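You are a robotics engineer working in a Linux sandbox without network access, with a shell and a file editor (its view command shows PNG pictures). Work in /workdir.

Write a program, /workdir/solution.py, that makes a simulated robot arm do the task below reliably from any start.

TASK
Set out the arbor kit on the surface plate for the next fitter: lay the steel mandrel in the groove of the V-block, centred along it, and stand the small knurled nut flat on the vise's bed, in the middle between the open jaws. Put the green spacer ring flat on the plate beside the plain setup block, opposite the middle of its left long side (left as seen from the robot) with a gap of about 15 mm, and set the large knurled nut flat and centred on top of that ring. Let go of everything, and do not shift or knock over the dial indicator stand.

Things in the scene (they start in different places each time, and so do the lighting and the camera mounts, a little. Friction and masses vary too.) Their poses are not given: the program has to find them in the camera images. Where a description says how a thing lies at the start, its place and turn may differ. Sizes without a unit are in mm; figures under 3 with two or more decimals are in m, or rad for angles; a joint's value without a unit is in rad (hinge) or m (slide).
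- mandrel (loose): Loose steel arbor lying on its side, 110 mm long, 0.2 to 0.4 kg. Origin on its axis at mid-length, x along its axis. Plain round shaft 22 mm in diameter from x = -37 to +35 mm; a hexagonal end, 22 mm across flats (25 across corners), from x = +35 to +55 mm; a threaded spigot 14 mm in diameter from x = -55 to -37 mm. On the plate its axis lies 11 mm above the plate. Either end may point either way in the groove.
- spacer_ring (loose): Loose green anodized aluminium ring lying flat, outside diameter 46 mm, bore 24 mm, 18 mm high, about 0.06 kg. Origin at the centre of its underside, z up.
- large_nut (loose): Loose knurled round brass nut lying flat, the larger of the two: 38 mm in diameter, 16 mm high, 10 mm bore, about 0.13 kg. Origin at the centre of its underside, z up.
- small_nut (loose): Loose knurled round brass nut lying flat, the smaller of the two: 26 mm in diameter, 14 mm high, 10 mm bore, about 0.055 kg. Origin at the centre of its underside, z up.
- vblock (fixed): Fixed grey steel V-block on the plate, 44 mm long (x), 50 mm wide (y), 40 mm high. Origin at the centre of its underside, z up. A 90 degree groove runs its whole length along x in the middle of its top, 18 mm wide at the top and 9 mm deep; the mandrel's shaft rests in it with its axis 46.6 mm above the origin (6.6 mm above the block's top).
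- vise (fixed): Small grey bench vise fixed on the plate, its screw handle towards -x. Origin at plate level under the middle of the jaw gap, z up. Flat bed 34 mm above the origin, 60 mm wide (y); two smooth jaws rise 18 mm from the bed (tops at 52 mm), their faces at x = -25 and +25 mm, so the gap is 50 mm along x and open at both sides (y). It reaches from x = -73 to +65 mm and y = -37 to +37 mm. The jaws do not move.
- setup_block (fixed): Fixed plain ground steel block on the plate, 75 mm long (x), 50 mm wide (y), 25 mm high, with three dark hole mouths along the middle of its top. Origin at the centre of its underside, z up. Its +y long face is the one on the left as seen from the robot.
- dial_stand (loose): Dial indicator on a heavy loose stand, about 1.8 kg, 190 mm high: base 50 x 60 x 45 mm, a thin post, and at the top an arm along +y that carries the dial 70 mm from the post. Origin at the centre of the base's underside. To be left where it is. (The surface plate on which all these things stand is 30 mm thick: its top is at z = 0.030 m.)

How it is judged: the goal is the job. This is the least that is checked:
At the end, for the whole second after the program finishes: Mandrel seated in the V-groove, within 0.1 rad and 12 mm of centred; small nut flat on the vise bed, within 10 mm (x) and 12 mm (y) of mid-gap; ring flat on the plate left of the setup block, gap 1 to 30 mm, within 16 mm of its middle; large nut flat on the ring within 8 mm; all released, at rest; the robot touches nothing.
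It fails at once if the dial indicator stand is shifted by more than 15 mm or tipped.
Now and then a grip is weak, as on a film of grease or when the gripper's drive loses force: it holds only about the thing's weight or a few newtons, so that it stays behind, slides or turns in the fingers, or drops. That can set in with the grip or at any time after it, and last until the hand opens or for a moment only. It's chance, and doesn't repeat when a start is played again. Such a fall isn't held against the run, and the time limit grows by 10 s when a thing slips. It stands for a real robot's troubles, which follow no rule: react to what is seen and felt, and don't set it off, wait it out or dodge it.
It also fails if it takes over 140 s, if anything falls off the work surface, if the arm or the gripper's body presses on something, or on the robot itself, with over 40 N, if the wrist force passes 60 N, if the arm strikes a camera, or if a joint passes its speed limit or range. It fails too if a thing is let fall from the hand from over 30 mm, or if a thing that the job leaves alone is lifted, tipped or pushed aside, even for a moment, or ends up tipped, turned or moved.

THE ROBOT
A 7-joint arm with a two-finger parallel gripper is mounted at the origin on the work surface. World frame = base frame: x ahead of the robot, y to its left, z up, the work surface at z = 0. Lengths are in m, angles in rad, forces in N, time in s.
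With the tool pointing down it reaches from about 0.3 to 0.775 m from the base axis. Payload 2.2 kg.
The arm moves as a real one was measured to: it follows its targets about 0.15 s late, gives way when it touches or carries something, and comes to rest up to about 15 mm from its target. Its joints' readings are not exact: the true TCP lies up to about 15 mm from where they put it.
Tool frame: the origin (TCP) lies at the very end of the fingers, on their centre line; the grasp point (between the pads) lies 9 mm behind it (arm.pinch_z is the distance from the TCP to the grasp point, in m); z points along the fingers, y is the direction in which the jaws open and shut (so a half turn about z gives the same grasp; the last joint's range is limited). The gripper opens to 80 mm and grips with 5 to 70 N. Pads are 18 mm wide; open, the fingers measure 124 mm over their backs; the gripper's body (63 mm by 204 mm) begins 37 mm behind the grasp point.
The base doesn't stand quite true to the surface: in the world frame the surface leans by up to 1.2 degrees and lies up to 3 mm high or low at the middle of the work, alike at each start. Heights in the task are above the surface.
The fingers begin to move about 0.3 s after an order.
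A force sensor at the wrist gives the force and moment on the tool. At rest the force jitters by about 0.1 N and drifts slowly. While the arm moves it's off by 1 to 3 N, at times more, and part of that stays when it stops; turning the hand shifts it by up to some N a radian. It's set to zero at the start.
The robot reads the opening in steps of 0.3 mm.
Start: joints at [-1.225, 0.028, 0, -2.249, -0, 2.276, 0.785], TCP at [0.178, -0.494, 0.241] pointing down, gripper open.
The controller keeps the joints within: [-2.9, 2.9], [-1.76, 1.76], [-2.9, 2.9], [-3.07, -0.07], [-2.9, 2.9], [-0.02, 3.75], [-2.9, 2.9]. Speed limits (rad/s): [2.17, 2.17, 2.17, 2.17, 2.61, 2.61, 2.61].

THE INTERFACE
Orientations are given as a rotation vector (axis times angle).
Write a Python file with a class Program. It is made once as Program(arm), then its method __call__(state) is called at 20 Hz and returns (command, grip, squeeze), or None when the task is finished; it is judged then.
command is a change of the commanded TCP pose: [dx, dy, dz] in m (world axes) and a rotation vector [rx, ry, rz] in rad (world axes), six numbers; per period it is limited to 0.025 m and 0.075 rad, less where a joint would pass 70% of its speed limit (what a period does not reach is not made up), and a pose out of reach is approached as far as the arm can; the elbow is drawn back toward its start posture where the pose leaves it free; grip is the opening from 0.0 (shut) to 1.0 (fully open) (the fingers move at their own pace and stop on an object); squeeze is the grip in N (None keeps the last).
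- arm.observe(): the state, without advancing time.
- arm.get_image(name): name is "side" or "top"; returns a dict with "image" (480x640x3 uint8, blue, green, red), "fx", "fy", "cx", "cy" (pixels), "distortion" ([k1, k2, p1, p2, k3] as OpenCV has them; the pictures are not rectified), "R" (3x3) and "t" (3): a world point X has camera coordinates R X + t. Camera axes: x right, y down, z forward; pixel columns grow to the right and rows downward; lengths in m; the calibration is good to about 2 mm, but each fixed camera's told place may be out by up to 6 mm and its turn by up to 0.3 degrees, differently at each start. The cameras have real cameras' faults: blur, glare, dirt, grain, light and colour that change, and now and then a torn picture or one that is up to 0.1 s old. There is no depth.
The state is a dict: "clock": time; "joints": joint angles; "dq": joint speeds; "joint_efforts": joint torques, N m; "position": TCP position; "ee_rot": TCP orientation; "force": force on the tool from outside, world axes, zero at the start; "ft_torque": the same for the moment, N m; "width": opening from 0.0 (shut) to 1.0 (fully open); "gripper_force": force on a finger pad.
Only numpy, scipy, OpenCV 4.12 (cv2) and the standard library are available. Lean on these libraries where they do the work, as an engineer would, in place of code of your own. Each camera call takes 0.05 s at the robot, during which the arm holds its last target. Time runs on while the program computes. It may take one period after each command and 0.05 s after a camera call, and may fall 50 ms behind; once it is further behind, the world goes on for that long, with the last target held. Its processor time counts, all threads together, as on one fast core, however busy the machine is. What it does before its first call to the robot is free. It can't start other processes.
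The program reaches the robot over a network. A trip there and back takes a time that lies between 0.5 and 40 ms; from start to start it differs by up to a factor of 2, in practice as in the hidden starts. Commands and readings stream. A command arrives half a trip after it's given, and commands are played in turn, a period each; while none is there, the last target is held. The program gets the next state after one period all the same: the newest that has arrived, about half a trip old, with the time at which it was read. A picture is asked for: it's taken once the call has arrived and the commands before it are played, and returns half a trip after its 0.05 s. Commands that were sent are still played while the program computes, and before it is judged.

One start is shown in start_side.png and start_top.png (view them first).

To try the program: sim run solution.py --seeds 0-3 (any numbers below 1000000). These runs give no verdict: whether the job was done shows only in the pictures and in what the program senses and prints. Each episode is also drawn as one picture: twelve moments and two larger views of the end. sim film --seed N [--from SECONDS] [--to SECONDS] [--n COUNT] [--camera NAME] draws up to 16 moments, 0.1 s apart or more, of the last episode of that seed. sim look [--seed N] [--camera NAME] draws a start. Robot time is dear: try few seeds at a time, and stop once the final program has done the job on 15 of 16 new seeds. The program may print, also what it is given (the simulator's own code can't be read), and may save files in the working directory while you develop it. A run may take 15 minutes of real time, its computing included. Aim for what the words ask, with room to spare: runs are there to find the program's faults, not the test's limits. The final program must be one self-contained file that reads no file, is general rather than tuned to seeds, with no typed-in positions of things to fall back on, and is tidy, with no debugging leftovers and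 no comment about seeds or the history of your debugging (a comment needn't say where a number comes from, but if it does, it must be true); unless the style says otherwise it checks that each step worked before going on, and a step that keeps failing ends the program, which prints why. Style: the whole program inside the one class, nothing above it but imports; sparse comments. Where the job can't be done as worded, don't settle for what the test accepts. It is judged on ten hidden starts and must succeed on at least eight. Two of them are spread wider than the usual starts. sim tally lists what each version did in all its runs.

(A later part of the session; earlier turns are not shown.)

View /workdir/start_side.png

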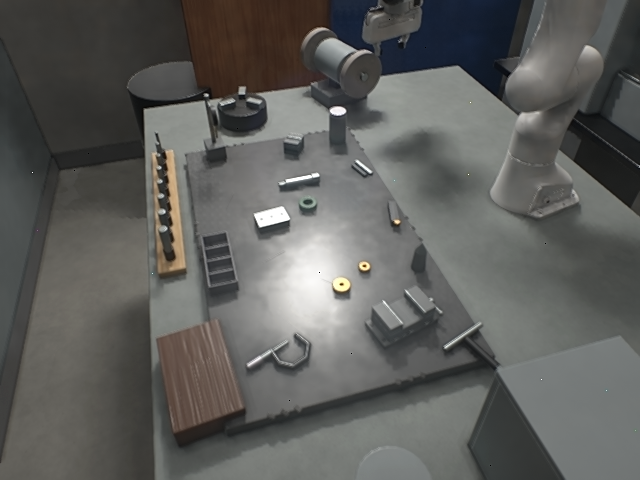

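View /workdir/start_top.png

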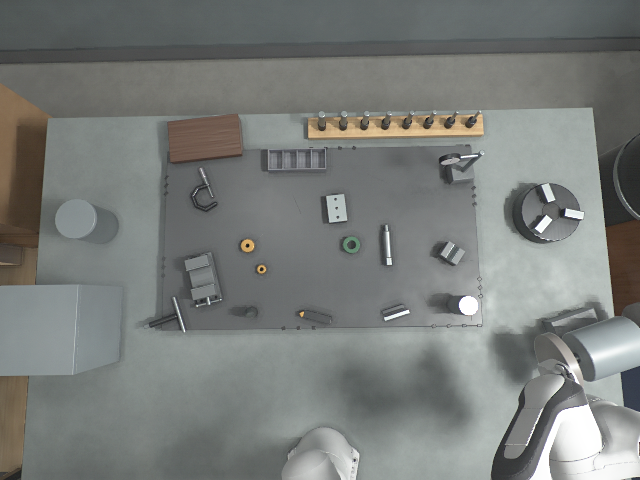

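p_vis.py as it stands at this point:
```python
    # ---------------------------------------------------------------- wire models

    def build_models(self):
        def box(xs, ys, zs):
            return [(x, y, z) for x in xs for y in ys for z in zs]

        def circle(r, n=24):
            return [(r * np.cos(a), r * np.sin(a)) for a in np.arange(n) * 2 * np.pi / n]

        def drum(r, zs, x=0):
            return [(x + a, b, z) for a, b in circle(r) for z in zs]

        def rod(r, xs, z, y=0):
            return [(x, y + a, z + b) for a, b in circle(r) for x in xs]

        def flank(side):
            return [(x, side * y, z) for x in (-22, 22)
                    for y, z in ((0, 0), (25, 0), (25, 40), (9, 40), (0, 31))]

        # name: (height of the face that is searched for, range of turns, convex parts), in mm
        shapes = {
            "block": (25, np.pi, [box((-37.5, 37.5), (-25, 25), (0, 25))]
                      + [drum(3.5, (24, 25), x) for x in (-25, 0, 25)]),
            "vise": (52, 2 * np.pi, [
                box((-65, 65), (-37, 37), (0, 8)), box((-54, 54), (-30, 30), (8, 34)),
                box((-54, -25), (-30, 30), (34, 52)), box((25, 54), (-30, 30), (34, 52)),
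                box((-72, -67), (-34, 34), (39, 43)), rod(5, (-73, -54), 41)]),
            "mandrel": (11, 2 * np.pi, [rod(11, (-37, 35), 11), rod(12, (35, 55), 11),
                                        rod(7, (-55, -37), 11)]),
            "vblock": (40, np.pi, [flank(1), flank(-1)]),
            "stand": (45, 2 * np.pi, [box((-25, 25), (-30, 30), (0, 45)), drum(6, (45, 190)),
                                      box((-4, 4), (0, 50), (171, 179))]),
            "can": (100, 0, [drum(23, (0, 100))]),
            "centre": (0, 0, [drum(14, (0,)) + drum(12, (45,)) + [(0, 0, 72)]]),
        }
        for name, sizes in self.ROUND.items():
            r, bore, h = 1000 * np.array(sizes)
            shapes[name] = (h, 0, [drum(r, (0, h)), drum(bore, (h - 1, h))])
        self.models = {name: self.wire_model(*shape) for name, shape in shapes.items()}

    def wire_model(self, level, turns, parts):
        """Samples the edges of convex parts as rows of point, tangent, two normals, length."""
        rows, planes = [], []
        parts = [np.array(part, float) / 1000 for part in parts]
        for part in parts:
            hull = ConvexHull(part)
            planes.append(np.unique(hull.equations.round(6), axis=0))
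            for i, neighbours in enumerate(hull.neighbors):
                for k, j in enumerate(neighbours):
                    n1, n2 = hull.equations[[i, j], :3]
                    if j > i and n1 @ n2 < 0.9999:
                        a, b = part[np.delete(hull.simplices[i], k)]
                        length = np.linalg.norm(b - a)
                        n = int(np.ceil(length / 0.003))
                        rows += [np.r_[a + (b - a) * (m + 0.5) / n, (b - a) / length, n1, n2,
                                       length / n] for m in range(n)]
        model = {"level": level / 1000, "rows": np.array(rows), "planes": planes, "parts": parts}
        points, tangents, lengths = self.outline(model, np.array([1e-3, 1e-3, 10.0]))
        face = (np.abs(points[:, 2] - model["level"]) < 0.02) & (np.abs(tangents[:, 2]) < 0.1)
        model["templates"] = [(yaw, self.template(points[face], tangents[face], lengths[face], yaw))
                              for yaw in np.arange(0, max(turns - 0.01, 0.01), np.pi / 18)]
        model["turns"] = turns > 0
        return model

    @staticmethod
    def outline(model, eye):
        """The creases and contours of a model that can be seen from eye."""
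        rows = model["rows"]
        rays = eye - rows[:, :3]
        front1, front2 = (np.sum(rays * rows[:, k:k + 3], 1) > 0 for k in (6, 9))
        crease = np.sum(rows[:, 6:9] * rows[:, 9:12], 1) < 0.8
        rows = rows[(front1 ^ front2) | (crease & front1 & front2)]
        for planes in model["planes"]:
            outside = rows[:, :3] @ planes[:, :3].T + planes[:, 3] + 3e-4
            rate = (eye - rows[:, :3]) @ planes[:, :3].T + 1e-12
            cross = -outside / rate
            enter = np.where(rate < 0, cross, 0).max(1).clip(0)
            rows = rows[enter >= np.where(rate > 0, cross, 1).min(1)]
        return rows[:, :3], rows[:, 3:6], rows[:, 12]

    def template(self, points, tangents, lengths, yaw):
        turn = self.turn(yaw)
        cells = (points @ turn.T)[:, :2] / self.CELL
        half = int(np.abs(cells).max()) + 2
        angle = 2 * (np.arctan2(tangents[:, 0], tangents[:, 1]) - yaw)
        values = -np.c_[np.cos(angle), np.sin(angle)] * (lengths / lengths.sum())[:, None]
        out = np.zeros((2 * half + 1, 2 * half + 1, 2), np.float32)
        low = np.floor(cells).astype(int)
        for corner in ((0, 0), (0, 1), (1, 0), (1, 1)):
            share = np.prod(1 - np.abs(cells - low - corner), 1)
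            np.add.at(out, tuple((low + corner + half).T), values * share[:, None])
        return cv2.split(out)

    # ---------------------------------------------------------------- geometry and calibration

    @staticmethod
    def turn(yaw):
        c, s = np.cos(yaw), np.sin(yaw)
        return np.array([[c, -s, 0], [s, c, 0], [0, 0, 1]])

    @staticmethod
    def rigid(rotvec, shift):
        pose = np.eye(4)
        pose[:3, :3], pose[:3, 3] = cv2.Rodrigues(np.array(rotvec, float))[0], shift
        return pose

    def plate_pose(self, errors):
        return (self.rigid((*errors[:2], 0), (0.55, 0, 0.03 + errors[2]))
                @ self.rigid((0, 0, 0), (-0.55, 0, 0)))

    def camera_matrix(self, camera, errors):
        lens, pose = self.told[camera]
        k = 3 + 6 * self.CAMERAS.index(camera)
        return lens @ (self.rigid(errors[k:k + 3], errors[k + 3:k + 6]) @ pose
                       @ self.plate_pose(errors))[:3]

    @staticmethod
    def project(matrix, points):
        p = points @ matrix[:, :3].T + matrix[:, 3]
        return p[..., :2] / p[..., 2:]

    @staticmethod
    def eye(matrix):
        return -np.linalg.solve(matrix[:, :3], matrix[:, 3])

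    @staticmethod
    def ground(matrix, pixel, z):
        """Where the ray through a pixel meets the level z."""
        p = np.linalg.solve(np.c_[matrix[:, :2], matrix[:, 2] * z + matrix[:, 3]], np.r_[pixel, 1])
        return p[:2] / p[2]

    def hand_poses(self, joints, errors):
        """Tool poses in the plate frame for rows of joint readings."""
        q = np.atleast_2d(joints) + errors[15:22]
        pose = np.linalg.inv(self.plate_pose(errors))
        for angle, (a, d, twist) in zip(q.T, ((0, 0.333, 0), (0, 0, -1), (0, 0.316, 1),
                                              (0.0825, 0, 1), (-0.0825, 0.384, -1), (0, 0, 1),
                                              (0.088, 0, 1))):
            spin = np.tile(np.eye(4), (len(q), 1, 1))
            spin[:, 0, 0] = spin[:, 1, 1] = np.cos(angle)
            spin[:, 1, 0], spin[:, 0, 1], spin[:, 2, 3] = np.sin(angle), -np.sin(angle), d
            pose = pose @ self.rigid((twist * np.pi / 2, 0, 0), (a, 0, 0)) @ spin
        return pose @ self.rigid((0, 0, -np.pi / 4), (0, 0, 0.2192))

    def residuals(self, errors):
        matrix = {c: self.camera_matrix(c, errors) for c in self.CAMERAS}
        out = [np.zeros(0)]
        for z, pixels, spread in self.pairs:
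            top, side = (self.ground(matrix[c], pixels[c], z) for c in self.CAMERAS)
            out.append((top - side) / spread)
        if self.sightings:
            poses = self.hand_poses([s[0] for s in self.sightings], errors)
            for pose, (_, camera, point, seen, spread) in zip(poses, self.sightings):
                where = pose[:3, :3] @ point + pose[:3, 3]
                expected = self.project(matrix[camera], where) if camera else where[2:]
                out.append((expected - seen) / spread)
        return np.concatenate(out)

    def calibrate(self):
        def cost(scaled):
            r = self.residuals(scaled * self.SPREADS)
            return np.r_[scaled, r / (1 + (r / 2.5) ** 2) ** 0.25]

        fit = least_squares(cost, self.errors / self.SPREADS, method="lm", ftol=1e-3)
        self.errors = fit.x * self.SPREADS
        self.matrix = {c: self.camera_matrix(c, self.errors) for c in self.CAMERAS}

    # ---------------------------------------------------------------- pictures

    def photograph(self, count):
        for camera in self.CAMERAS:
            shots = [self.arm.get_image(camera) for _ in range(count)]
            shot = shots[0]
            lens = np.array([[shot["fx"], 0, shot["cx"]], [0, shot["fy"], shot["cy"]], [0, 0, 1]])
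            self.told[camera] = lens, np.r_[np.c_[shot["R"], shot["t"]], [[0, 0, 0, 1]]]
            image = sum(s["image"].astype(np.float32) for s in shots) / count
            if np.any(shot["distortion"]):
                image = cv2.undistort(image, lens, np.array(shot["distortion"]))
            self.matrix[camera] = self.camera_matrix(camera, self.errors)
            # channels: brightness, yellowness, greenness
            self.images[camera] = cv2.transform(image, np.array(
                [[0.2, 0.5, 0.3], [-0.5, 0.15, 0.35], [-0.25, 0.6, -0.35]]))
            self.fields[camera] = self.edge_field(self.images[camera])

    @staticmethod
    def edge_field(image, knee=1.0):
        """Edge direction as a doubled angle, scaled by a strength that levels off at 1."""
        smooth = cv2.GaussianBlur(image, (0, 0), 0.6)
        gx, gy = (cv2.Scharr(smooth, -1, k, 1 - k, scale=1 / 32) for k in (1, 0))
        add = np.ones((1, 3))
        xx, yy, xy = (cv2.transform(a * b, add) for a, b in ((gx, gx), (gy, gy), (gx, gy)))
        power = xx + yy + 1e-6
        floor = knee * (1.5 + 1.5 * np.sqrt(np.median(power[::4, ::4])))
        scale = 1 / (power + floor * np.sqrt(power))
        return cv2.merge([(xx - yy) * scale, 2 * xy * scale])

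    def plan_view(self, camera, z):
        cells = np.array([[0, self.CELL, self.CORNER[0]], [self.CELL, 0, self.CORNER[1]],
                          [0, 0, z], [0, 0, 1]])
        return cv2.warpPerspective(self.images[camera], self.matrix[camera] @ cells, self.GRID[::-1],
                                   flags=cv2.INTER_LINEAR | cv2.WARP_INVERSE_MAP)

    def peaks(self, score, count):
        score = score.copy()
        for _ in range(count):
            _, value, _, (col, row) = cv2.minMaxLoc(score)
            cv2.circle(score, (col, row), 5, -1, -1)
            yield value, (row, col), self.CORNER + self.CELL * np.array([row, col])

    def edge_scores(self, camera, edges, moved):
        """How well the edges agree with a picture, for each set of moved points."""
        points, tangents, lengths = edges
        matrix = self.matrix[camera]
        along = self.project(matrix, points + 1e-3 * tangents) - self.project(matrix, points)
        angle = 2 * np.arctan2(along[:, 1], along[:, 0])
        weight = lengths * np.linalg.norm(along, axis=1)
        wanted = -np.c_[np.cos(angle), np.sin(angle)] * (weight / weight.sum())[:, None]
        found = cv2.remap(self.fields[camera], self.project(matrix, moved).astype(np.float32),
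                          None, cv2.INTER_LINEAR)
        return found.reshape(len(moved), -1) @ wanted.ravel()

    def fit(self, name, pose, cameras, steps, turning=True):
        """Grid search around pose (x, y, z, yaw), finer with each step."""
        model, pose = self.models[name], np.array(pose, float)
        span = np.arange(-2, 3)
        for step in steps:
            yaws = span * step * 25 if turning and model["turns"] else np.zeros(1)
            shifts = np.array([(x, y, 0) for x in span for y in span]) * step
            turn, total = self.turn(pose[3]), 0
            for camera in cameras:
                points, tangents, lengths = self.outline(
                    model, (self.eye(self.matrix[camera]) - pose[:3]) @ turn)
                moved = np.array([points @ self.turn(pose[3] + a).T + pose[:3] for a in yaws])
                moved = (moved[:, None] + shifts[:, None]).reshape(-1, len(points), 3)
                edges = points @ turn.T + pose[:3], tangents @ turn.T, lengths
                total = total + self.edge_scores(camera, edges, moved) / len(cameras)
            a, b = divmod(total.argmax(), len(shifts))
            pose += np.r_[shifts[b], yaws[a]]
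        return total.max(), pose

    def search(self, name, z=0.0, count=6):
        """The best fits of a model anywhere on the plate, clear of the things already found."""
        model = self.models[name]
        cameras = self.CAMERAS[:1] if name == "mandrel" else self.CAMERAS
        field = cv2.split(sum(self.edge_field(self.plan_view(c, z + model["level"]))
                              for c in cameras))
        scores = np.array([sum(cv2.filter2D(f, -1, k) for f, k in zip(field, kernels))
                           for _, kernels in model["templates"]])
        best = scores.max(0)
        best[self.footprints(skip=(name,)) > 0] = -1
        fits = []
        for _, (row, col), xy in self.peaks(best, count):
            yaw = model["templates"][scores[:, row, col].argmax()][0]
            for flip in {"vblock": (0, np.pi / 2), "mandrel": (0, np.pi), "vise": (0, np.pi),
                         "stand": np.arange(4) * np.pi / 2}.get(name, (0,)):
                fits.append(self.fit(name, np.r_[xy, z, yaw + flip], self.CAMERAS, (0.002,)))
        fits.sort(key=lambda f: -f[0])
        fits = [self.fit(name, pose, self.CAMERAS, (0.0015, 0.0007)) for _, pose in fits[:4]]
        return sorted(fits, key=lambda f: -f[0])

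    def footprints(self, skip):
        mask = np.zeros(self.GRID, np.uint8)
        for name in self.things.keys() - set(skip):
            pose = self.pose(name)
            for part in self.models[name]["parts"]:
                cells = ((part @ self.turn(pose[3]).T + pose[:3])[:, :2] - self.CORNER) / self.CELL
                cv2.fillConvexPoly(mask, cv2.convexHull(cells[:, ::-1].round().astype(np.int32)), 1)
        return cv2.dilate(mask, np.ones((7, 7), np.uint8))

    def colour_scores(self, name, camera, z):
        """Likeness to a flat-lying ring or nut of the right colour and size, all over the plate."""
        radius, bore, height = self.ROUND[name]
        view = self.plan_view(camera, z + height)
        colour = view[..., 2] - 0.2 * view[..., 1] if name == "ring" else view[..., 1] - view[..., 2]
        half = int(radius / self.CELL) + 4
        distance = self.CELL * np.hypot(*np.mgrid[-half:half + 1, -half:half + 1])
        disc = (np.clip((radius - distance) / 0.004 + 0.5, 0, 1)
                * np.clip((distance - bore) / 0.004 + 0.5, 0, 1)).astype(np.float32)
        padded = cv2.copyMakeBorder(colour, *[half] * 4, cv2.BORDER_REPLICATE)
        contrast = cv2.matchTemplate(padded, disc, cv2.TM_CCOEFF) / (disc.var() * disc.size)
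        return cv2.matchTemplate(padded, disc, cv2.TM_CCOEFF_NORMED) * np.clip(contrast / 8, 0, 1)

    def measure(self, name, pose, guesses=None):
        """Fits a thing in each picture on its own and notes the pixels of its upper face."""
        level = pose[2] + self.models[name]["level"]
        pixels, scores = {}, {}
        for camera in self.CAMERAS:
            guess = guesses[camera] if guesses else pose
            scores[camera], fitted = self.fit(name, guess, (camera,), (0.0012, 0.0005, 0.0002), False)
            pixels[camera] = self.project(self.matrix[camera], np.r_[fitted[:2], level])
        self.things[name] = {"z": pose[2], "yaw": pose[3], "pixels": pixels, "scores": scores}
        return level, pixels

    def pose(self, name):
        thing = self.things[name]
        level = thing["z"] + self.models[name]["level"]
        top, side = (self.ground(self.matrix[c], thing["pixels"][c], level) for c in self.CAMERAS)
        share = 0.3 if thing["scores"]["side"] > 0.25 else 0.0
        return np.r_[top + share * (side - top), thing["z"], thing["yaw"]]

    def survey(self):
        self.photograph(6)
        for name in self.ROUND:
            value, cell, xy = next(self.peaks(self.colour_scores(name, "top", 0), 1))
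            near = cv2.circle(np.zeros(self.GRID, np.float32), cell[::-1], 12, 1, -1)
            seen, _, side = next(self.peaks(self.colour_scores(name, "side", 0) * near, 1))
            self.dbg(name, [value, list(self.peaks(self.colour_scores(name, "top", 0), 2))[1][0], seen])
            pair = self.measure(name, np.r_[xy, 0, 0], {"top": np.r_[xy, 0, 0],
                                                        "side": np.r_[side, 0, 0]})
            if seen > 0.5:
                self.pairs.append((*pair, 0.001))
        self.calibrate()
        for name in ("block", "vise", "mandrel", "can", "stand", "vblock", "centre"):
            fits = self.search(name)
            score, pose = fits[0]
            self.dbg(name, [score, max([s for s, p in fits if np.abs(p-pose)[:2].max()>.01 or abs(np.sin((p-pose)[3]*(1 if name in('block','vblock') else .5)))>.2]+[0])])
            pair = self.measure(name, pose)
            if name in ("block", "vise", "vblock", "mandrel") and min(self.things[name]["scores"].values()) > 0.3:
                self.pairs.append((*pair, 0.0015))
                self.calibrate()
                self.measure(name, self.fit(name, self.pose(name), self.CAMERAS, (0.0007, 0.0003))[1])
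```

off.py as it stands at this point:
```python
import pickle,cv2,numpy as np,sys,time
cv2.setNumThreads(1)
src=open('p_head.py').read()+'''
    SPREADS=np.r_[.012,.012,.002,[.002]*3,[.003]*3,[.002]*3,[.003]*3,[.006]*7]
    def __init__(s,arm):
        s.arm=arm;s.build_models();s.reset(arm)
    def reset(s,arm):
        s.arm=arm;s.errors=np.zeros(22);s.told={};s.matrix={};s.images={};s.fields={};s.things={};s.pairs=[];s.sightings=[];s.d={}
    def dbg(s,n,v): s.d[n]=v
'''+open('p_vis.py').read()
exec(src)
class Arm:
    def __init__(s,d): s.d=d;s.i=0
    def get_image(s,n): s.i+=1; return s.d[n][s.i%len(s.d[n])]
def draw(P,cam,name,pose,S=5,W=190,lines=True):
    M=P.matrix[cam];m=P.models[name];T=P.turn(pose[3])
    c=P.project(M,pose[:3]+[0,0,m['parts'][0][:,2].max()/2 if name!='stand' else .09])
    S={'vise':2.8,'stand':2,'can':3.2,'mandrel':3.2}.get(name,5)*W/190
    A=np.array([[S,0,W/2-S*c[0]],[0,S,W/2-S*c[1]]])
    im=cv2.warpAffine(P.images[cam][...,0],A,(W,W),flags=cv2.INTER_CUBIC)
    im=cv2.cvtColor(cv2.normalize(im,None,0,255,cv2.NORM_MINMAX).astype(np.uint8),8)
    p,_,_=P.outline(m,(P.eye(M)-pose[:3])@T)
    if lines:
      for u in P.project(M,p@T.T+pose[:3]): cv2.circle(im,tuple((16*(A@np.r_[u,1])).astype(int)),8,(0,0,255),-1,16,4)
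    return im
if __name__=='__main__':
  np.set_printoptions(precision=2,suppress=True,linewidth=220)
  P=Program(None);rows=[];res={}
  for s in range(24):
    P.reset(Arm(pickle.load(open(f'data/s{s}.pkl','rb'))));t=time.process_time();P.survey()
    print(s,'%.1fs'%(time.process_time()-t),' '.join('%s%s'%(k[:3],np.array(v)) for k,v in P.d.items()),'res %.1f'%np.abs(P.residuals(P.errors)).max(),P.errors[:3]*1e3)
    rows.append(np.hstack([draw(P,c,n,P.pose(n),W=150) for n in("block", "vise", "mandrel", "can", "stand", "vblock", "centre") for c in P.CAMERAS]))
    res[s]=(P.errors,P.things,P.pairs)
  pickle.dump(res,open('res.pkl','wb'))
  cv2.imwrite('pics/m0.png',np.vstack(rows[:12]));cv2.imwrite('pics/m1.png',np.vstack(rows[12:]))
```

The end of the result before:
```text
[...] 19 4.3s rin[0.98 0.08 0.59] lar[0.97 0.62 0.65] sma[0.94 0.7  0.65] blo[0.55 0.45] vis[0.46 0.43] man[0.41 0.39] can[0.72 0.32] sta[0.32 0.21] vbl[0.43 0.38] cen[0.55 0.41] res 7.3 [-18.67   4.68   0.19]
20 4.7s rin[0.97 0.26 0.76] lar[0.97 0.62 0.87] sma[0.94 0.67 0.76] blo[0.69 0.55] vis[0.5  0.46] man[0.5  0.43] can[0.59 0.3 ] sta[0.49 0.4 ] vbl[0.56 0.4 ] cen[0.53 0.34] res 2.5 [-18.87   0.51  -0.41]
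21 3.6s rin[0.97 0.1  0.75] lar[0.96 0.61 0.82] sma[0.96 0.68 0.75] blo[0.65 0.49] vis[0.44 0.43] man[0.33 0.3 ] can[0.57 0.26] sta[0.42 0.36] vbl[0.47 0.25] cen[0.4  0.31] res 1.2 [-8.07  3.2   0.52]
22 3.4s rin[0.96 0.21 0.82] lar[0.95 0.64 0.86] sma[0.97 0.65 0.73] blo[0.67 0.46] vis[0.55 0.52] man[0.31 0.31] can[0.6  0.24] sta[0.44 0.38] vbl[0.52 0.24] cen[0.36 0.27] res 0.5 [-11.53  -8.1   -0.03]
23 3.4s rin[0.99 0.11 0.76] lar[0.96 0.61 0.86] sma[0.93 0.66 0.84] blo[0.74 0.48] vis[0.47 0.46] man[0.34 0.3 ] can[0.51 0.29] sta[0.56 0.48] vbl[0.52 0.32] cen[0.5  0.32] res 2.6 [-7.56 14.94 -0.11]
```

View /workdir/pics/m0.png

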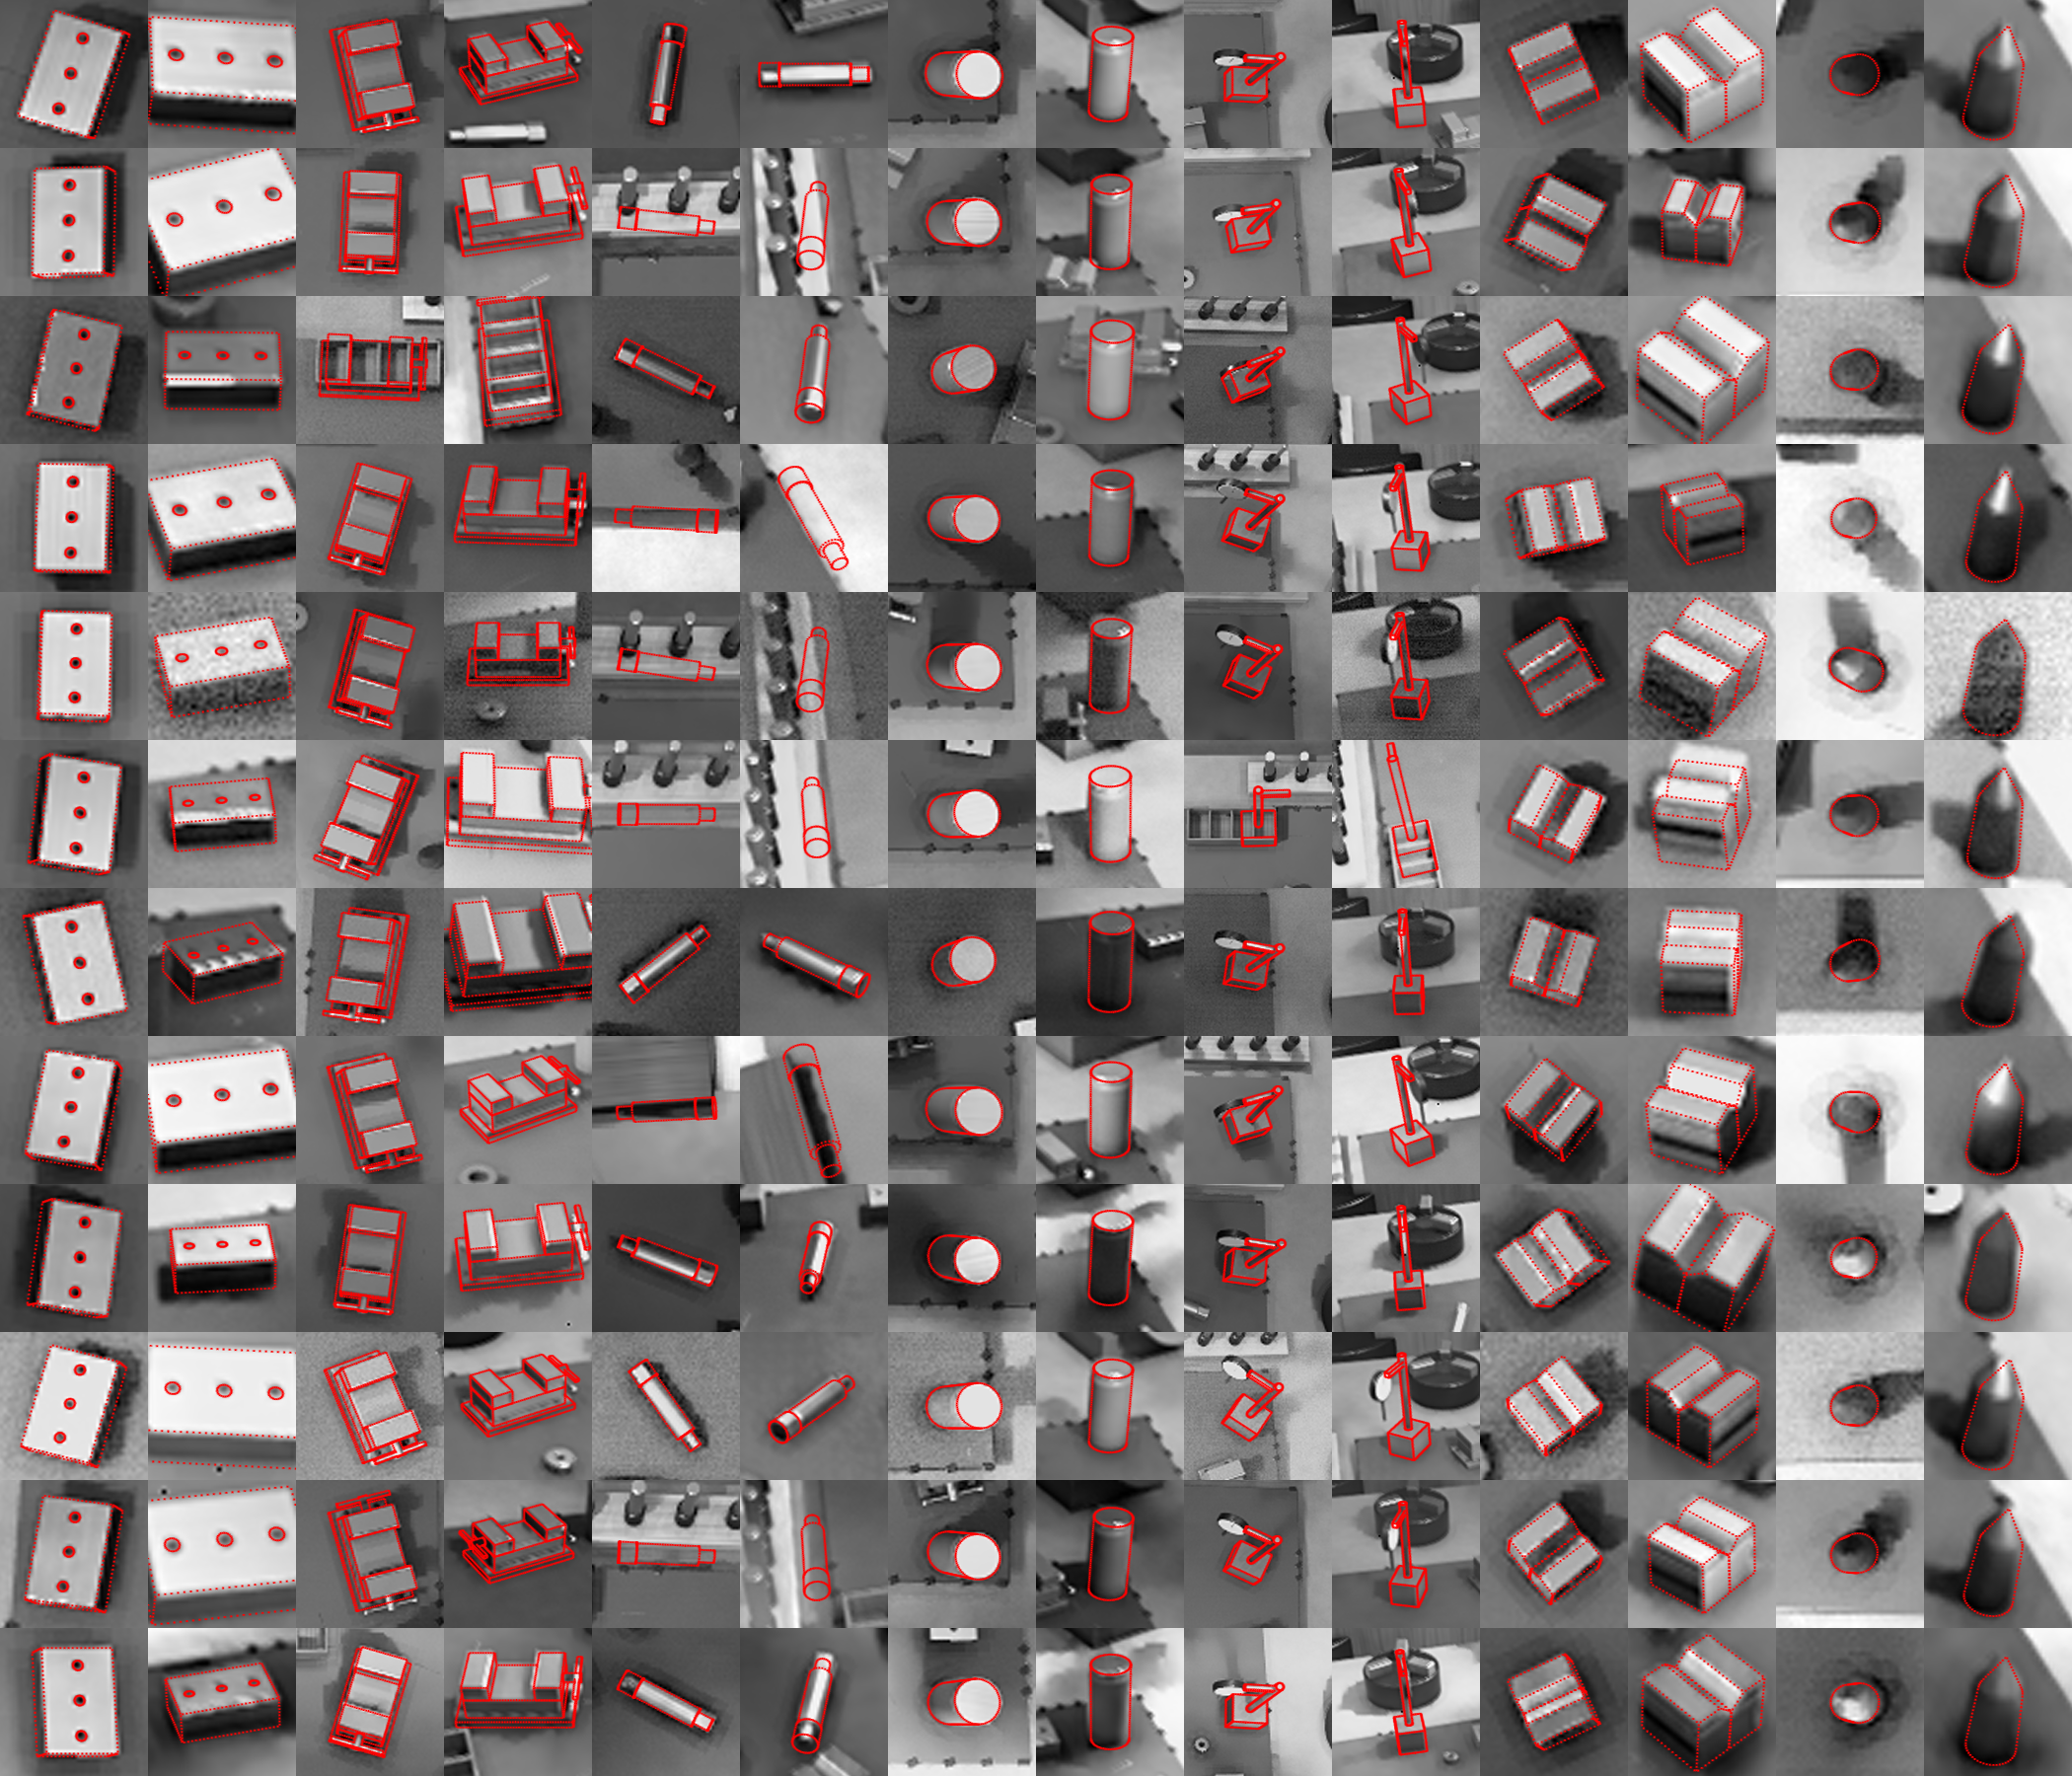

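```bash
cd /workdir; python3 - <<'E'
s=open('p_vis.py').read()
old=s[s.index("        for planes in model[\"planes\"]:\n            outside"):s.index("    def template(")]
s=s.replace(old,'''        rows = rows[self.in_view(model, rows[:, :3], eye)]
        return rows[:, :3], rows[:, 3:6], rows[:, 12]

    @staticmethod
    def in_view(model, points, eye):
        """Which points the model does not hide from eye."""
        free = np.ones(len(points), bool)
        for planes in model["planes"]:
            rate = (eye - points) @ planes[:, :3].T + 1e-12
            cross = -(points @ planes[:, :3].T + planes[:, 3] + 3e-4) / rate
            free &= np.where(rate < 0, cross, 0).max(1).clip(0) >= np.where(rate > 0, cross, 1).min(1)
        return free

''').replace("    @staticmethod\n    def outline(model, eye)","    def outline(self, model, eye)")
old=s[s.index("    def fit("):s.index("    def footprints(")]
s=s.replace(old,'''    def visible_edges(self, name, pose, camera):
        eye, turn = self.eye(self.matrix[camera]), self.turn(pose[3])
        edges = self.outline(self.models[name], (eye - pose[:3]) @ turn)
        if "can" in self.things and name != "can" and camera == "side":
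            can = self.pose("can")[:3]
            free = self.in_view(self.models["can"], edges[0] @ turn.T + pose[:3] - can, eye - can)
            if free.sum() > 5:
                return [e[free] for e in edges], free.mean()
        return edges, 1.0

    def fit(self, name, pose, cameras, steps, turning=True):
        """Grid search around pose (x, y, z, yaw), finer with each step."""
        model, pose = self.models[name], np.array(pose, float)
        seen = {camera: self.visible_edges(name, pose, camera) for camera in cameras}
        span = np.arange(-2, 3)
        for step in steps:
            yaws = span * step * 25 if turning and model["turns"] else np.zeros(1)
            shifts = np.array([(x, y, 0) for x in span for y in span]) * step
            turn, total = self.turn(pose[3]), 0
            for camera, ((points, tangents, lengths), share) in seen.items():
                moved = np.array([points @ self.turn(pose[3] + a).T + pose[:3] for a in yaws])
                moved = (moved[:, None] + shifts[:, None]).reshape(-1, len(points), 3)
                edges = points @ turn.T + pose[:3], tangents @ turn.T, lengths
                total = total + share * self.edge_scores(camera, edges, moved)
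            a, b = divmod(total.argmax(), len(shifts))
            pose += np.r_[shifts[b], yaws[a]]
        return total.max() / max(sum(share for _, share in seen.values()), 1), pose

    def find_plate(self):
        """The plate's near, far, right and left edges: long lines that both cameras agree on."""
        top, side = (self.edge_field(self.plan_view(c, 0))[..., 0] for c in self.CAMERAS)
        edges = []
        for axis, sign in ((0, -1), (1, 1)):
            profile = np.prod([(sign * f.mean(1 - axis)).clip(0) for f in (top, side)], 0)
            half = len(profile) // 2
            for start, part in ((0, profile[:half]), (half, profile[half:])):
                i = start + part.argmax()
                near = np.arange(max(i - 1, 0), min(i + 2, len(profile)))
                edges.append(self.CORNER[axis] + self.CELL * np.average(near, weights=profile[near]))
        self.plate = np.reshape(edges, (2, 2))

    def on_plate(self, margin):
        inside = (self.plate[:, 0] + margin < self.cells) & (self.cells < self.plate[:, 1] - margin)
        return inside.all(2)

    def search(self, name, z=0.0, count=6):
        """The best fits of a model anywhere on the plate, clear of the things already found."""
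        model = self.models[name]
        field = sum(self.edge_field(self.plan_view(c, z + model["level"])) for c in self.CAMERAS)
        field = cv2.split(field * self.on_plate(0.004)[..., None])
        scores = np.array([sum(cv2.filter2D(f, -1, k) for f, k in zip(field, kernels))
                           for _, kernels in model["templates"]])
        best = scores.max(0)
        best[(self.footprints(skip=(name,)) > 0) | ~self.on_plate(0.01)] = -1
        if name in ("block", "vise", "vblock"):
            best[np.linalg.norm(self.cells, axis=2) > 0.775] = -1
        fits = []
        for _, (row, col), xy in self.peaks(best, count):
            yaw = model["templates"][scores[:, row, col].argmax()][0]
            for flip in {"vblock": (0, np.pi / 2), "vise": (0, np.pi),
                         "stand": np.arange(4) * np.pi / 2}.get(name, (0,)):
                fits.append(self.fit(name, np.r_[xy, z, yaw + flip], self.CAMERAS, (0.002,)))
        fits.sort(key=lambda f: -f[0])
        fits = [self.fit(name, pose, self.CAMERAS, (0.0015, 0.0007)) for _, pose in fits[:4]]
        return sorted(fits, key=lambda f: -f[0])

    def streak_templates(self):
        """For each turn: a bar of the mandrel's size, less what would continue or flank it."""
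        x, y = np.mgrid[-32:33, -32:33] * self.CELL
        for yaw in np.arange(0, np.pi, np.pi / 30):
            along, across = (np.abs(v) for v in (x * np.cos(yaw) + y * np.sin(yaw),
                                                 y * np.cos(yaw) - x * np.sin(yaw)))
            bar = ((0.055 - along) / self.CELL + 0.5).clip(0, 1) * ((0.012 - across) / self.CELL + 0.5).clip(0, 1)
            ends = (along > 0.058) & (along < 0.075) & (across < 0.012)
            flanks = (along < 0.055) & (across > 0.017) & (across < 0.027)
            yield yaw, (bar / bar.sum() - 0.5 * ends / ends.sum() - 0.5 * flanks / flanks.sum()).astype(np.float32)

    def search_mandrel(self, z=0.0):
        """Polished steel shows as a bar of bright streaks rather than as an outline."""
        field = bright = 0
        for camera, share in zip(self.CAMERAS, (0.65, 0.35)):
            view = self.plan_view(camera, z + 0.013)
            field = field + share * self.edge_field(view, knee=3)
            plate = cv2.medianBlur(view[..., 0].astype(np.uint8), 41)
            bright = bright + share * ((view[..., 0] - plate) / 50).clip(0, 1)
        scores = np.array([cv2.filter2D(bright + field @ np.float32([np.cos(2 * yaw), -np.sin(2 * yaw)]), -1, kernel)
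                           for yaw, kernel in self.streaks])
        best = scores.max(0)
        best[~self.on_plate(0.02) | (np.linalg.norm(self.cells, axis=2) > 0.775)] = -1
        fits = []
        for value, (row, col), xy in self.peaks(best, 4):
            yaw = self.streaks[scores[:, row, col].argmax()][0]
            for flip in (0, np.pi):
                score, pose = self.fit("mandrel", np.r_[xy, z, yaw + flip], self.CAMERAS, (0.0015, 0.0007))
                fits.append((score + value, pose))
        return sorted(fits, key=lambda f: -f[0])

''')
s=s.replace('''        for name in ("block", "vise", "mandrel", "can", "stand", "vblock", "centre"):
            fits = self.search(name)''','''        self.find_plate()
        for name in ("can", "block", "vise", "mandrel", "stand", "vblock", "centre"):
            fits = self.search_mandrel() if name == "mandrel" else self.search(name, count=10 if name == "stand" else 6)''')
s=s.replace('''("block", "vise", "vblock", "mandrel") and''','''("can", "block", "vise", "vblock") and''')
s=s.replace("(1 if name in('block','vblock')","(1 if name in('block','vblock','vise','mandrel')")
s=s.replace("        self.models = {name: self.wire_model(*shape) for name, shape in shapes.items()}\n","""        self.models = {name: self.wire_model(*shape) for name, shape in shapes.items()}
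        self.streaks = list(self.streak_templates())
        self.cells = np.moveaxis(np.indices(self.GRID), 0, 2) * self.CELL + self.CORNER
""")
open('p_vis.py','w').write(s)
s=open('off.py').read()
s=s.replace("P.errors[:3]*1e3)","(P.plate.ravel()*1e3).round(),(P.pose('block')[[0,1,3]]*1e3).round())")
open('off.py','w').write(s)
E
sed -i 's/(232, 384)/(240, 384)/' p_head.py
export OMP_NUM_THREADS=1 OPENBLAS_NUM_THREADS=1; python3 off.py | sed 's/rin.*can/can/'
```

View /workdir/pics/m1.png

```text
0 3.4s can[0.63 0.24] blo[0.74 0.29] vis[0.47 0.  ] man[1.36 0.99] sta[0.45 0.38] vbl[0.47 0.27] cen[0.49 0.38] res 1.1 [ 330.  835. -432.  434.] [ 467.  254. 2835.]
1 3.8s can[0.58 0.17] blo[0.71 0.36] vis[0.53 0.  ] man[1.07 0.93] sta[0.48 0.38] vbl[0.48 0.3 ] cen[0.46 0.36] res 0.7 [ 328.  860. -420.  437.] [525. 361.  17.]
2 3.8s can[0.65 0.3 ] blo[0.68 0.31] vis[0.26 0.  ] man[1.08 0.82] sta[0.47 0.39] vbl[0.52 0.31] cen[0.52 0.35] res 4.0 [ 340.  840. -427.  435.] [ 547.  -98. 2927.]
3 4.0s can[0.66 0.37] blo[0.76 0.32] vis[0.46 0.  ] man[1.24 0.93] sta[0.52 0.47] vbl[0.46 0.32] cen[0.53 0.28] res 2.1 [ 332.  832. -438.  432.] [484. 193.   8.]
4 3.9s can[0.59 0.23] blo[0.65 0.29] vis[0.44 0.  ] man[1.25 1.03] sta[0.45 0.36] vbl[0.52 0.34] cen[0.54 0.31] res 1.7 [ 330.  860. -433.  430.] [624. -69. -28.]
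5 4.6s can[0.63 0.35] blo[0.62 0.35] vis[0.5 0. ] man[1.19 0.94] sta[0.27 0.25] vbl[0.39 0.27] cen[0.59 0.37] res 1.8 [ 332.  835. -422.  440.] [ 471. -340. 2967.]
6 4.1s can[0.56 0.18] blo[0.59 0.42] vis[0.42 0.  ] man[1.29 0.95] sta[0.44 0.35] vbl[0.52 0.38] cen[0.46 0.33] res 1.7 [ 328.  860. -432.  430.] [ 401. -342.  200.]
7 4.1s can[0.59 0.3 ] blo[0.77 0.35] vis[0.49 0.  ] man[1.41 1.07] sta[0.55 0.46] vbl[0.47 0.3 ] cen[0.47 0.34] res 1.2 [ 317.  863. -433.  430.] [ 595.  232. 3000.]
8 4.3s can[0.61 0.22] blo[0.64 0.33] vis[0.49 0.  ] man[1.26 1.14] sta[0.48 0.41] vbl[0.43 0.3 ] cen[0.53 0.27] res 2.2 [ 327.  860. -433.  443.] [ 515. -358. 2987.]
9 4.4s can[0.53 0.14] blo[0.69 0.  ] vis[0.41 0.  ] man[1.26 0.95] sta[0.47 0.45] vbl[0.46 0.23] cen[0.46 0.32] res 2.0 [ 334.  867. -430.  436.] [ 592.  322. 2875.]
10 4.5s can[0.6  0.26] blo[0.68 0.38] vis[0.41 0.  ] man[1.24 0.94] sta[0.51 0.43] vbl[0.49 0.32] cen[0.46 0.35] res 1.7 [ 330.  862. -433.  435.] [ 578.  386. 3035.]
11 3.6s can[0.58 0.25] blo[0.65 0.35] vis[0.49 0.  ] man[1.37 1.22] sta[0.47 0.4 ] vbl[0.49 0.32] cen[0.38 0.33] res 2.3 [ 330.  862. -435.  430.] [ 502. -348.    0.]
12 3.1s can[0.56 0.2 ] blo[0.74 0.29] vis[0.42 0.  ] man[1.27 1.  ] sta[0.25 0.24] vbl[0.3  0.25] cen[0.52 0.33] res 1.4 [ 328.  863. -440.  453.] [563. 388.  28.]
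13 4.6s can[0.62 0.19] blo[0.75 0.35] vis[0.37 0.  ] man[1.24 0.97] sta[0.44 0.39] vbl[0.44 0.31] cen[0.42 0.31] res 1.5 [ 330.  833. -433.  435.] [621. 283. 192.]
14 4.0s can[0.52 0.28] blo[0.72 0.35] vis[0.49 0.  ] man[1.24 0.93] sta[0.55 0.47] vbl[0.48 0.33] cen[0.37 0.34] res 1.8 [ 332.  863. -426.  445.] [ 476.  310. 2885.]
15 3.2s can[0.65 0.2 ] blo[0.65 0.29] vis[0.49 0.26] man[1.3  1.03] sta[0.53 0.47] vbl[0.52 0.31] cen[0.43 0.35] res 2.5 [ 330.  830. -428.  450.] [ 580. -295.  200.]
16 3.5s can[0.56 0.2 ] blo[0.64 0.5 ] vis[0.39 0.  ] man[1.17 0.8 ] sta[0.5  0.44] vbl[0.55 0.48] cen[0.47 0.28] res 3.1 [ 328.  830. -439.  443.] [568. 314. 115.]
17 3.9s can[0.66 0.2 ] blo[0.53 0.31] vis[0.47 0.  ] man[1.26 0.97] sta[0.49 0.39] vbl[0.53 0.42] cen[0.51 0.34] res 1.5 [ 327.  833. -430.  435.] [ 423. -311.   50.]
18 3.3s can[0.54 0.21] blo[0.62 0.32] vis[0.52 0.35] man[1.23 0.98] sta[0.42 0.36] vbl[0.55 0.36] cen[0.58 0.26] res 1.4 [ 333.  862. -425.  435.] [ 598. -248.  135.]
19 3.5s can[0.72 0.31] blo[0.55 0.43] vis[0.46 0.25] man[1.13 0.91] sta[0.49 0.41] vbl[0.37 0.32] cen[0.55 0.41] res 7.2 [ 336.  840. -423.  455.] [586. 326. -42.]
20 3.8s can[0.58 0.32] blo[0.69 0.33] vis[0.5 0. ] man[1.57 1.17] sta[0.49 0.41] vbl[0.57 0.38] cen[0.54 0.34] res 2.9 [ 330.  865. -438.  443.] [ 534. -267. 3000.]
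21 4.6s can[0.54 0.27] blo[0.66 0.34] vis[0.45 0.36] man[1.23 0.9 ] sta[0.42 0.36] vbl[0.47 0.3 ] cen[0.4  0.31] res 1.2 [ 333.  830. -435.  437.] [ 587. -162.  107.]
22 4.6s can[0.6  0.24] blo[0.68 0.38] vis[0.55 0.  ] man[1.55 1.16] sta[0.44 0.39] vbl[0.52 0.35] cen[0.36 0.28] res 1.7 [ 310.  860. -432.  430.] [ 542. -348. 2885.]
23 4.7s can[0.51 0.28] blo[0.74 0.41] vis[0.47 0.  ] man[1.32 1.  ] sta[0.6 0.5] vbl[0.53 0.37] cen[0.5  0.32] res 2.1 [ 330.  830. -437.  430.] [ 656.   73. 3047.]
```

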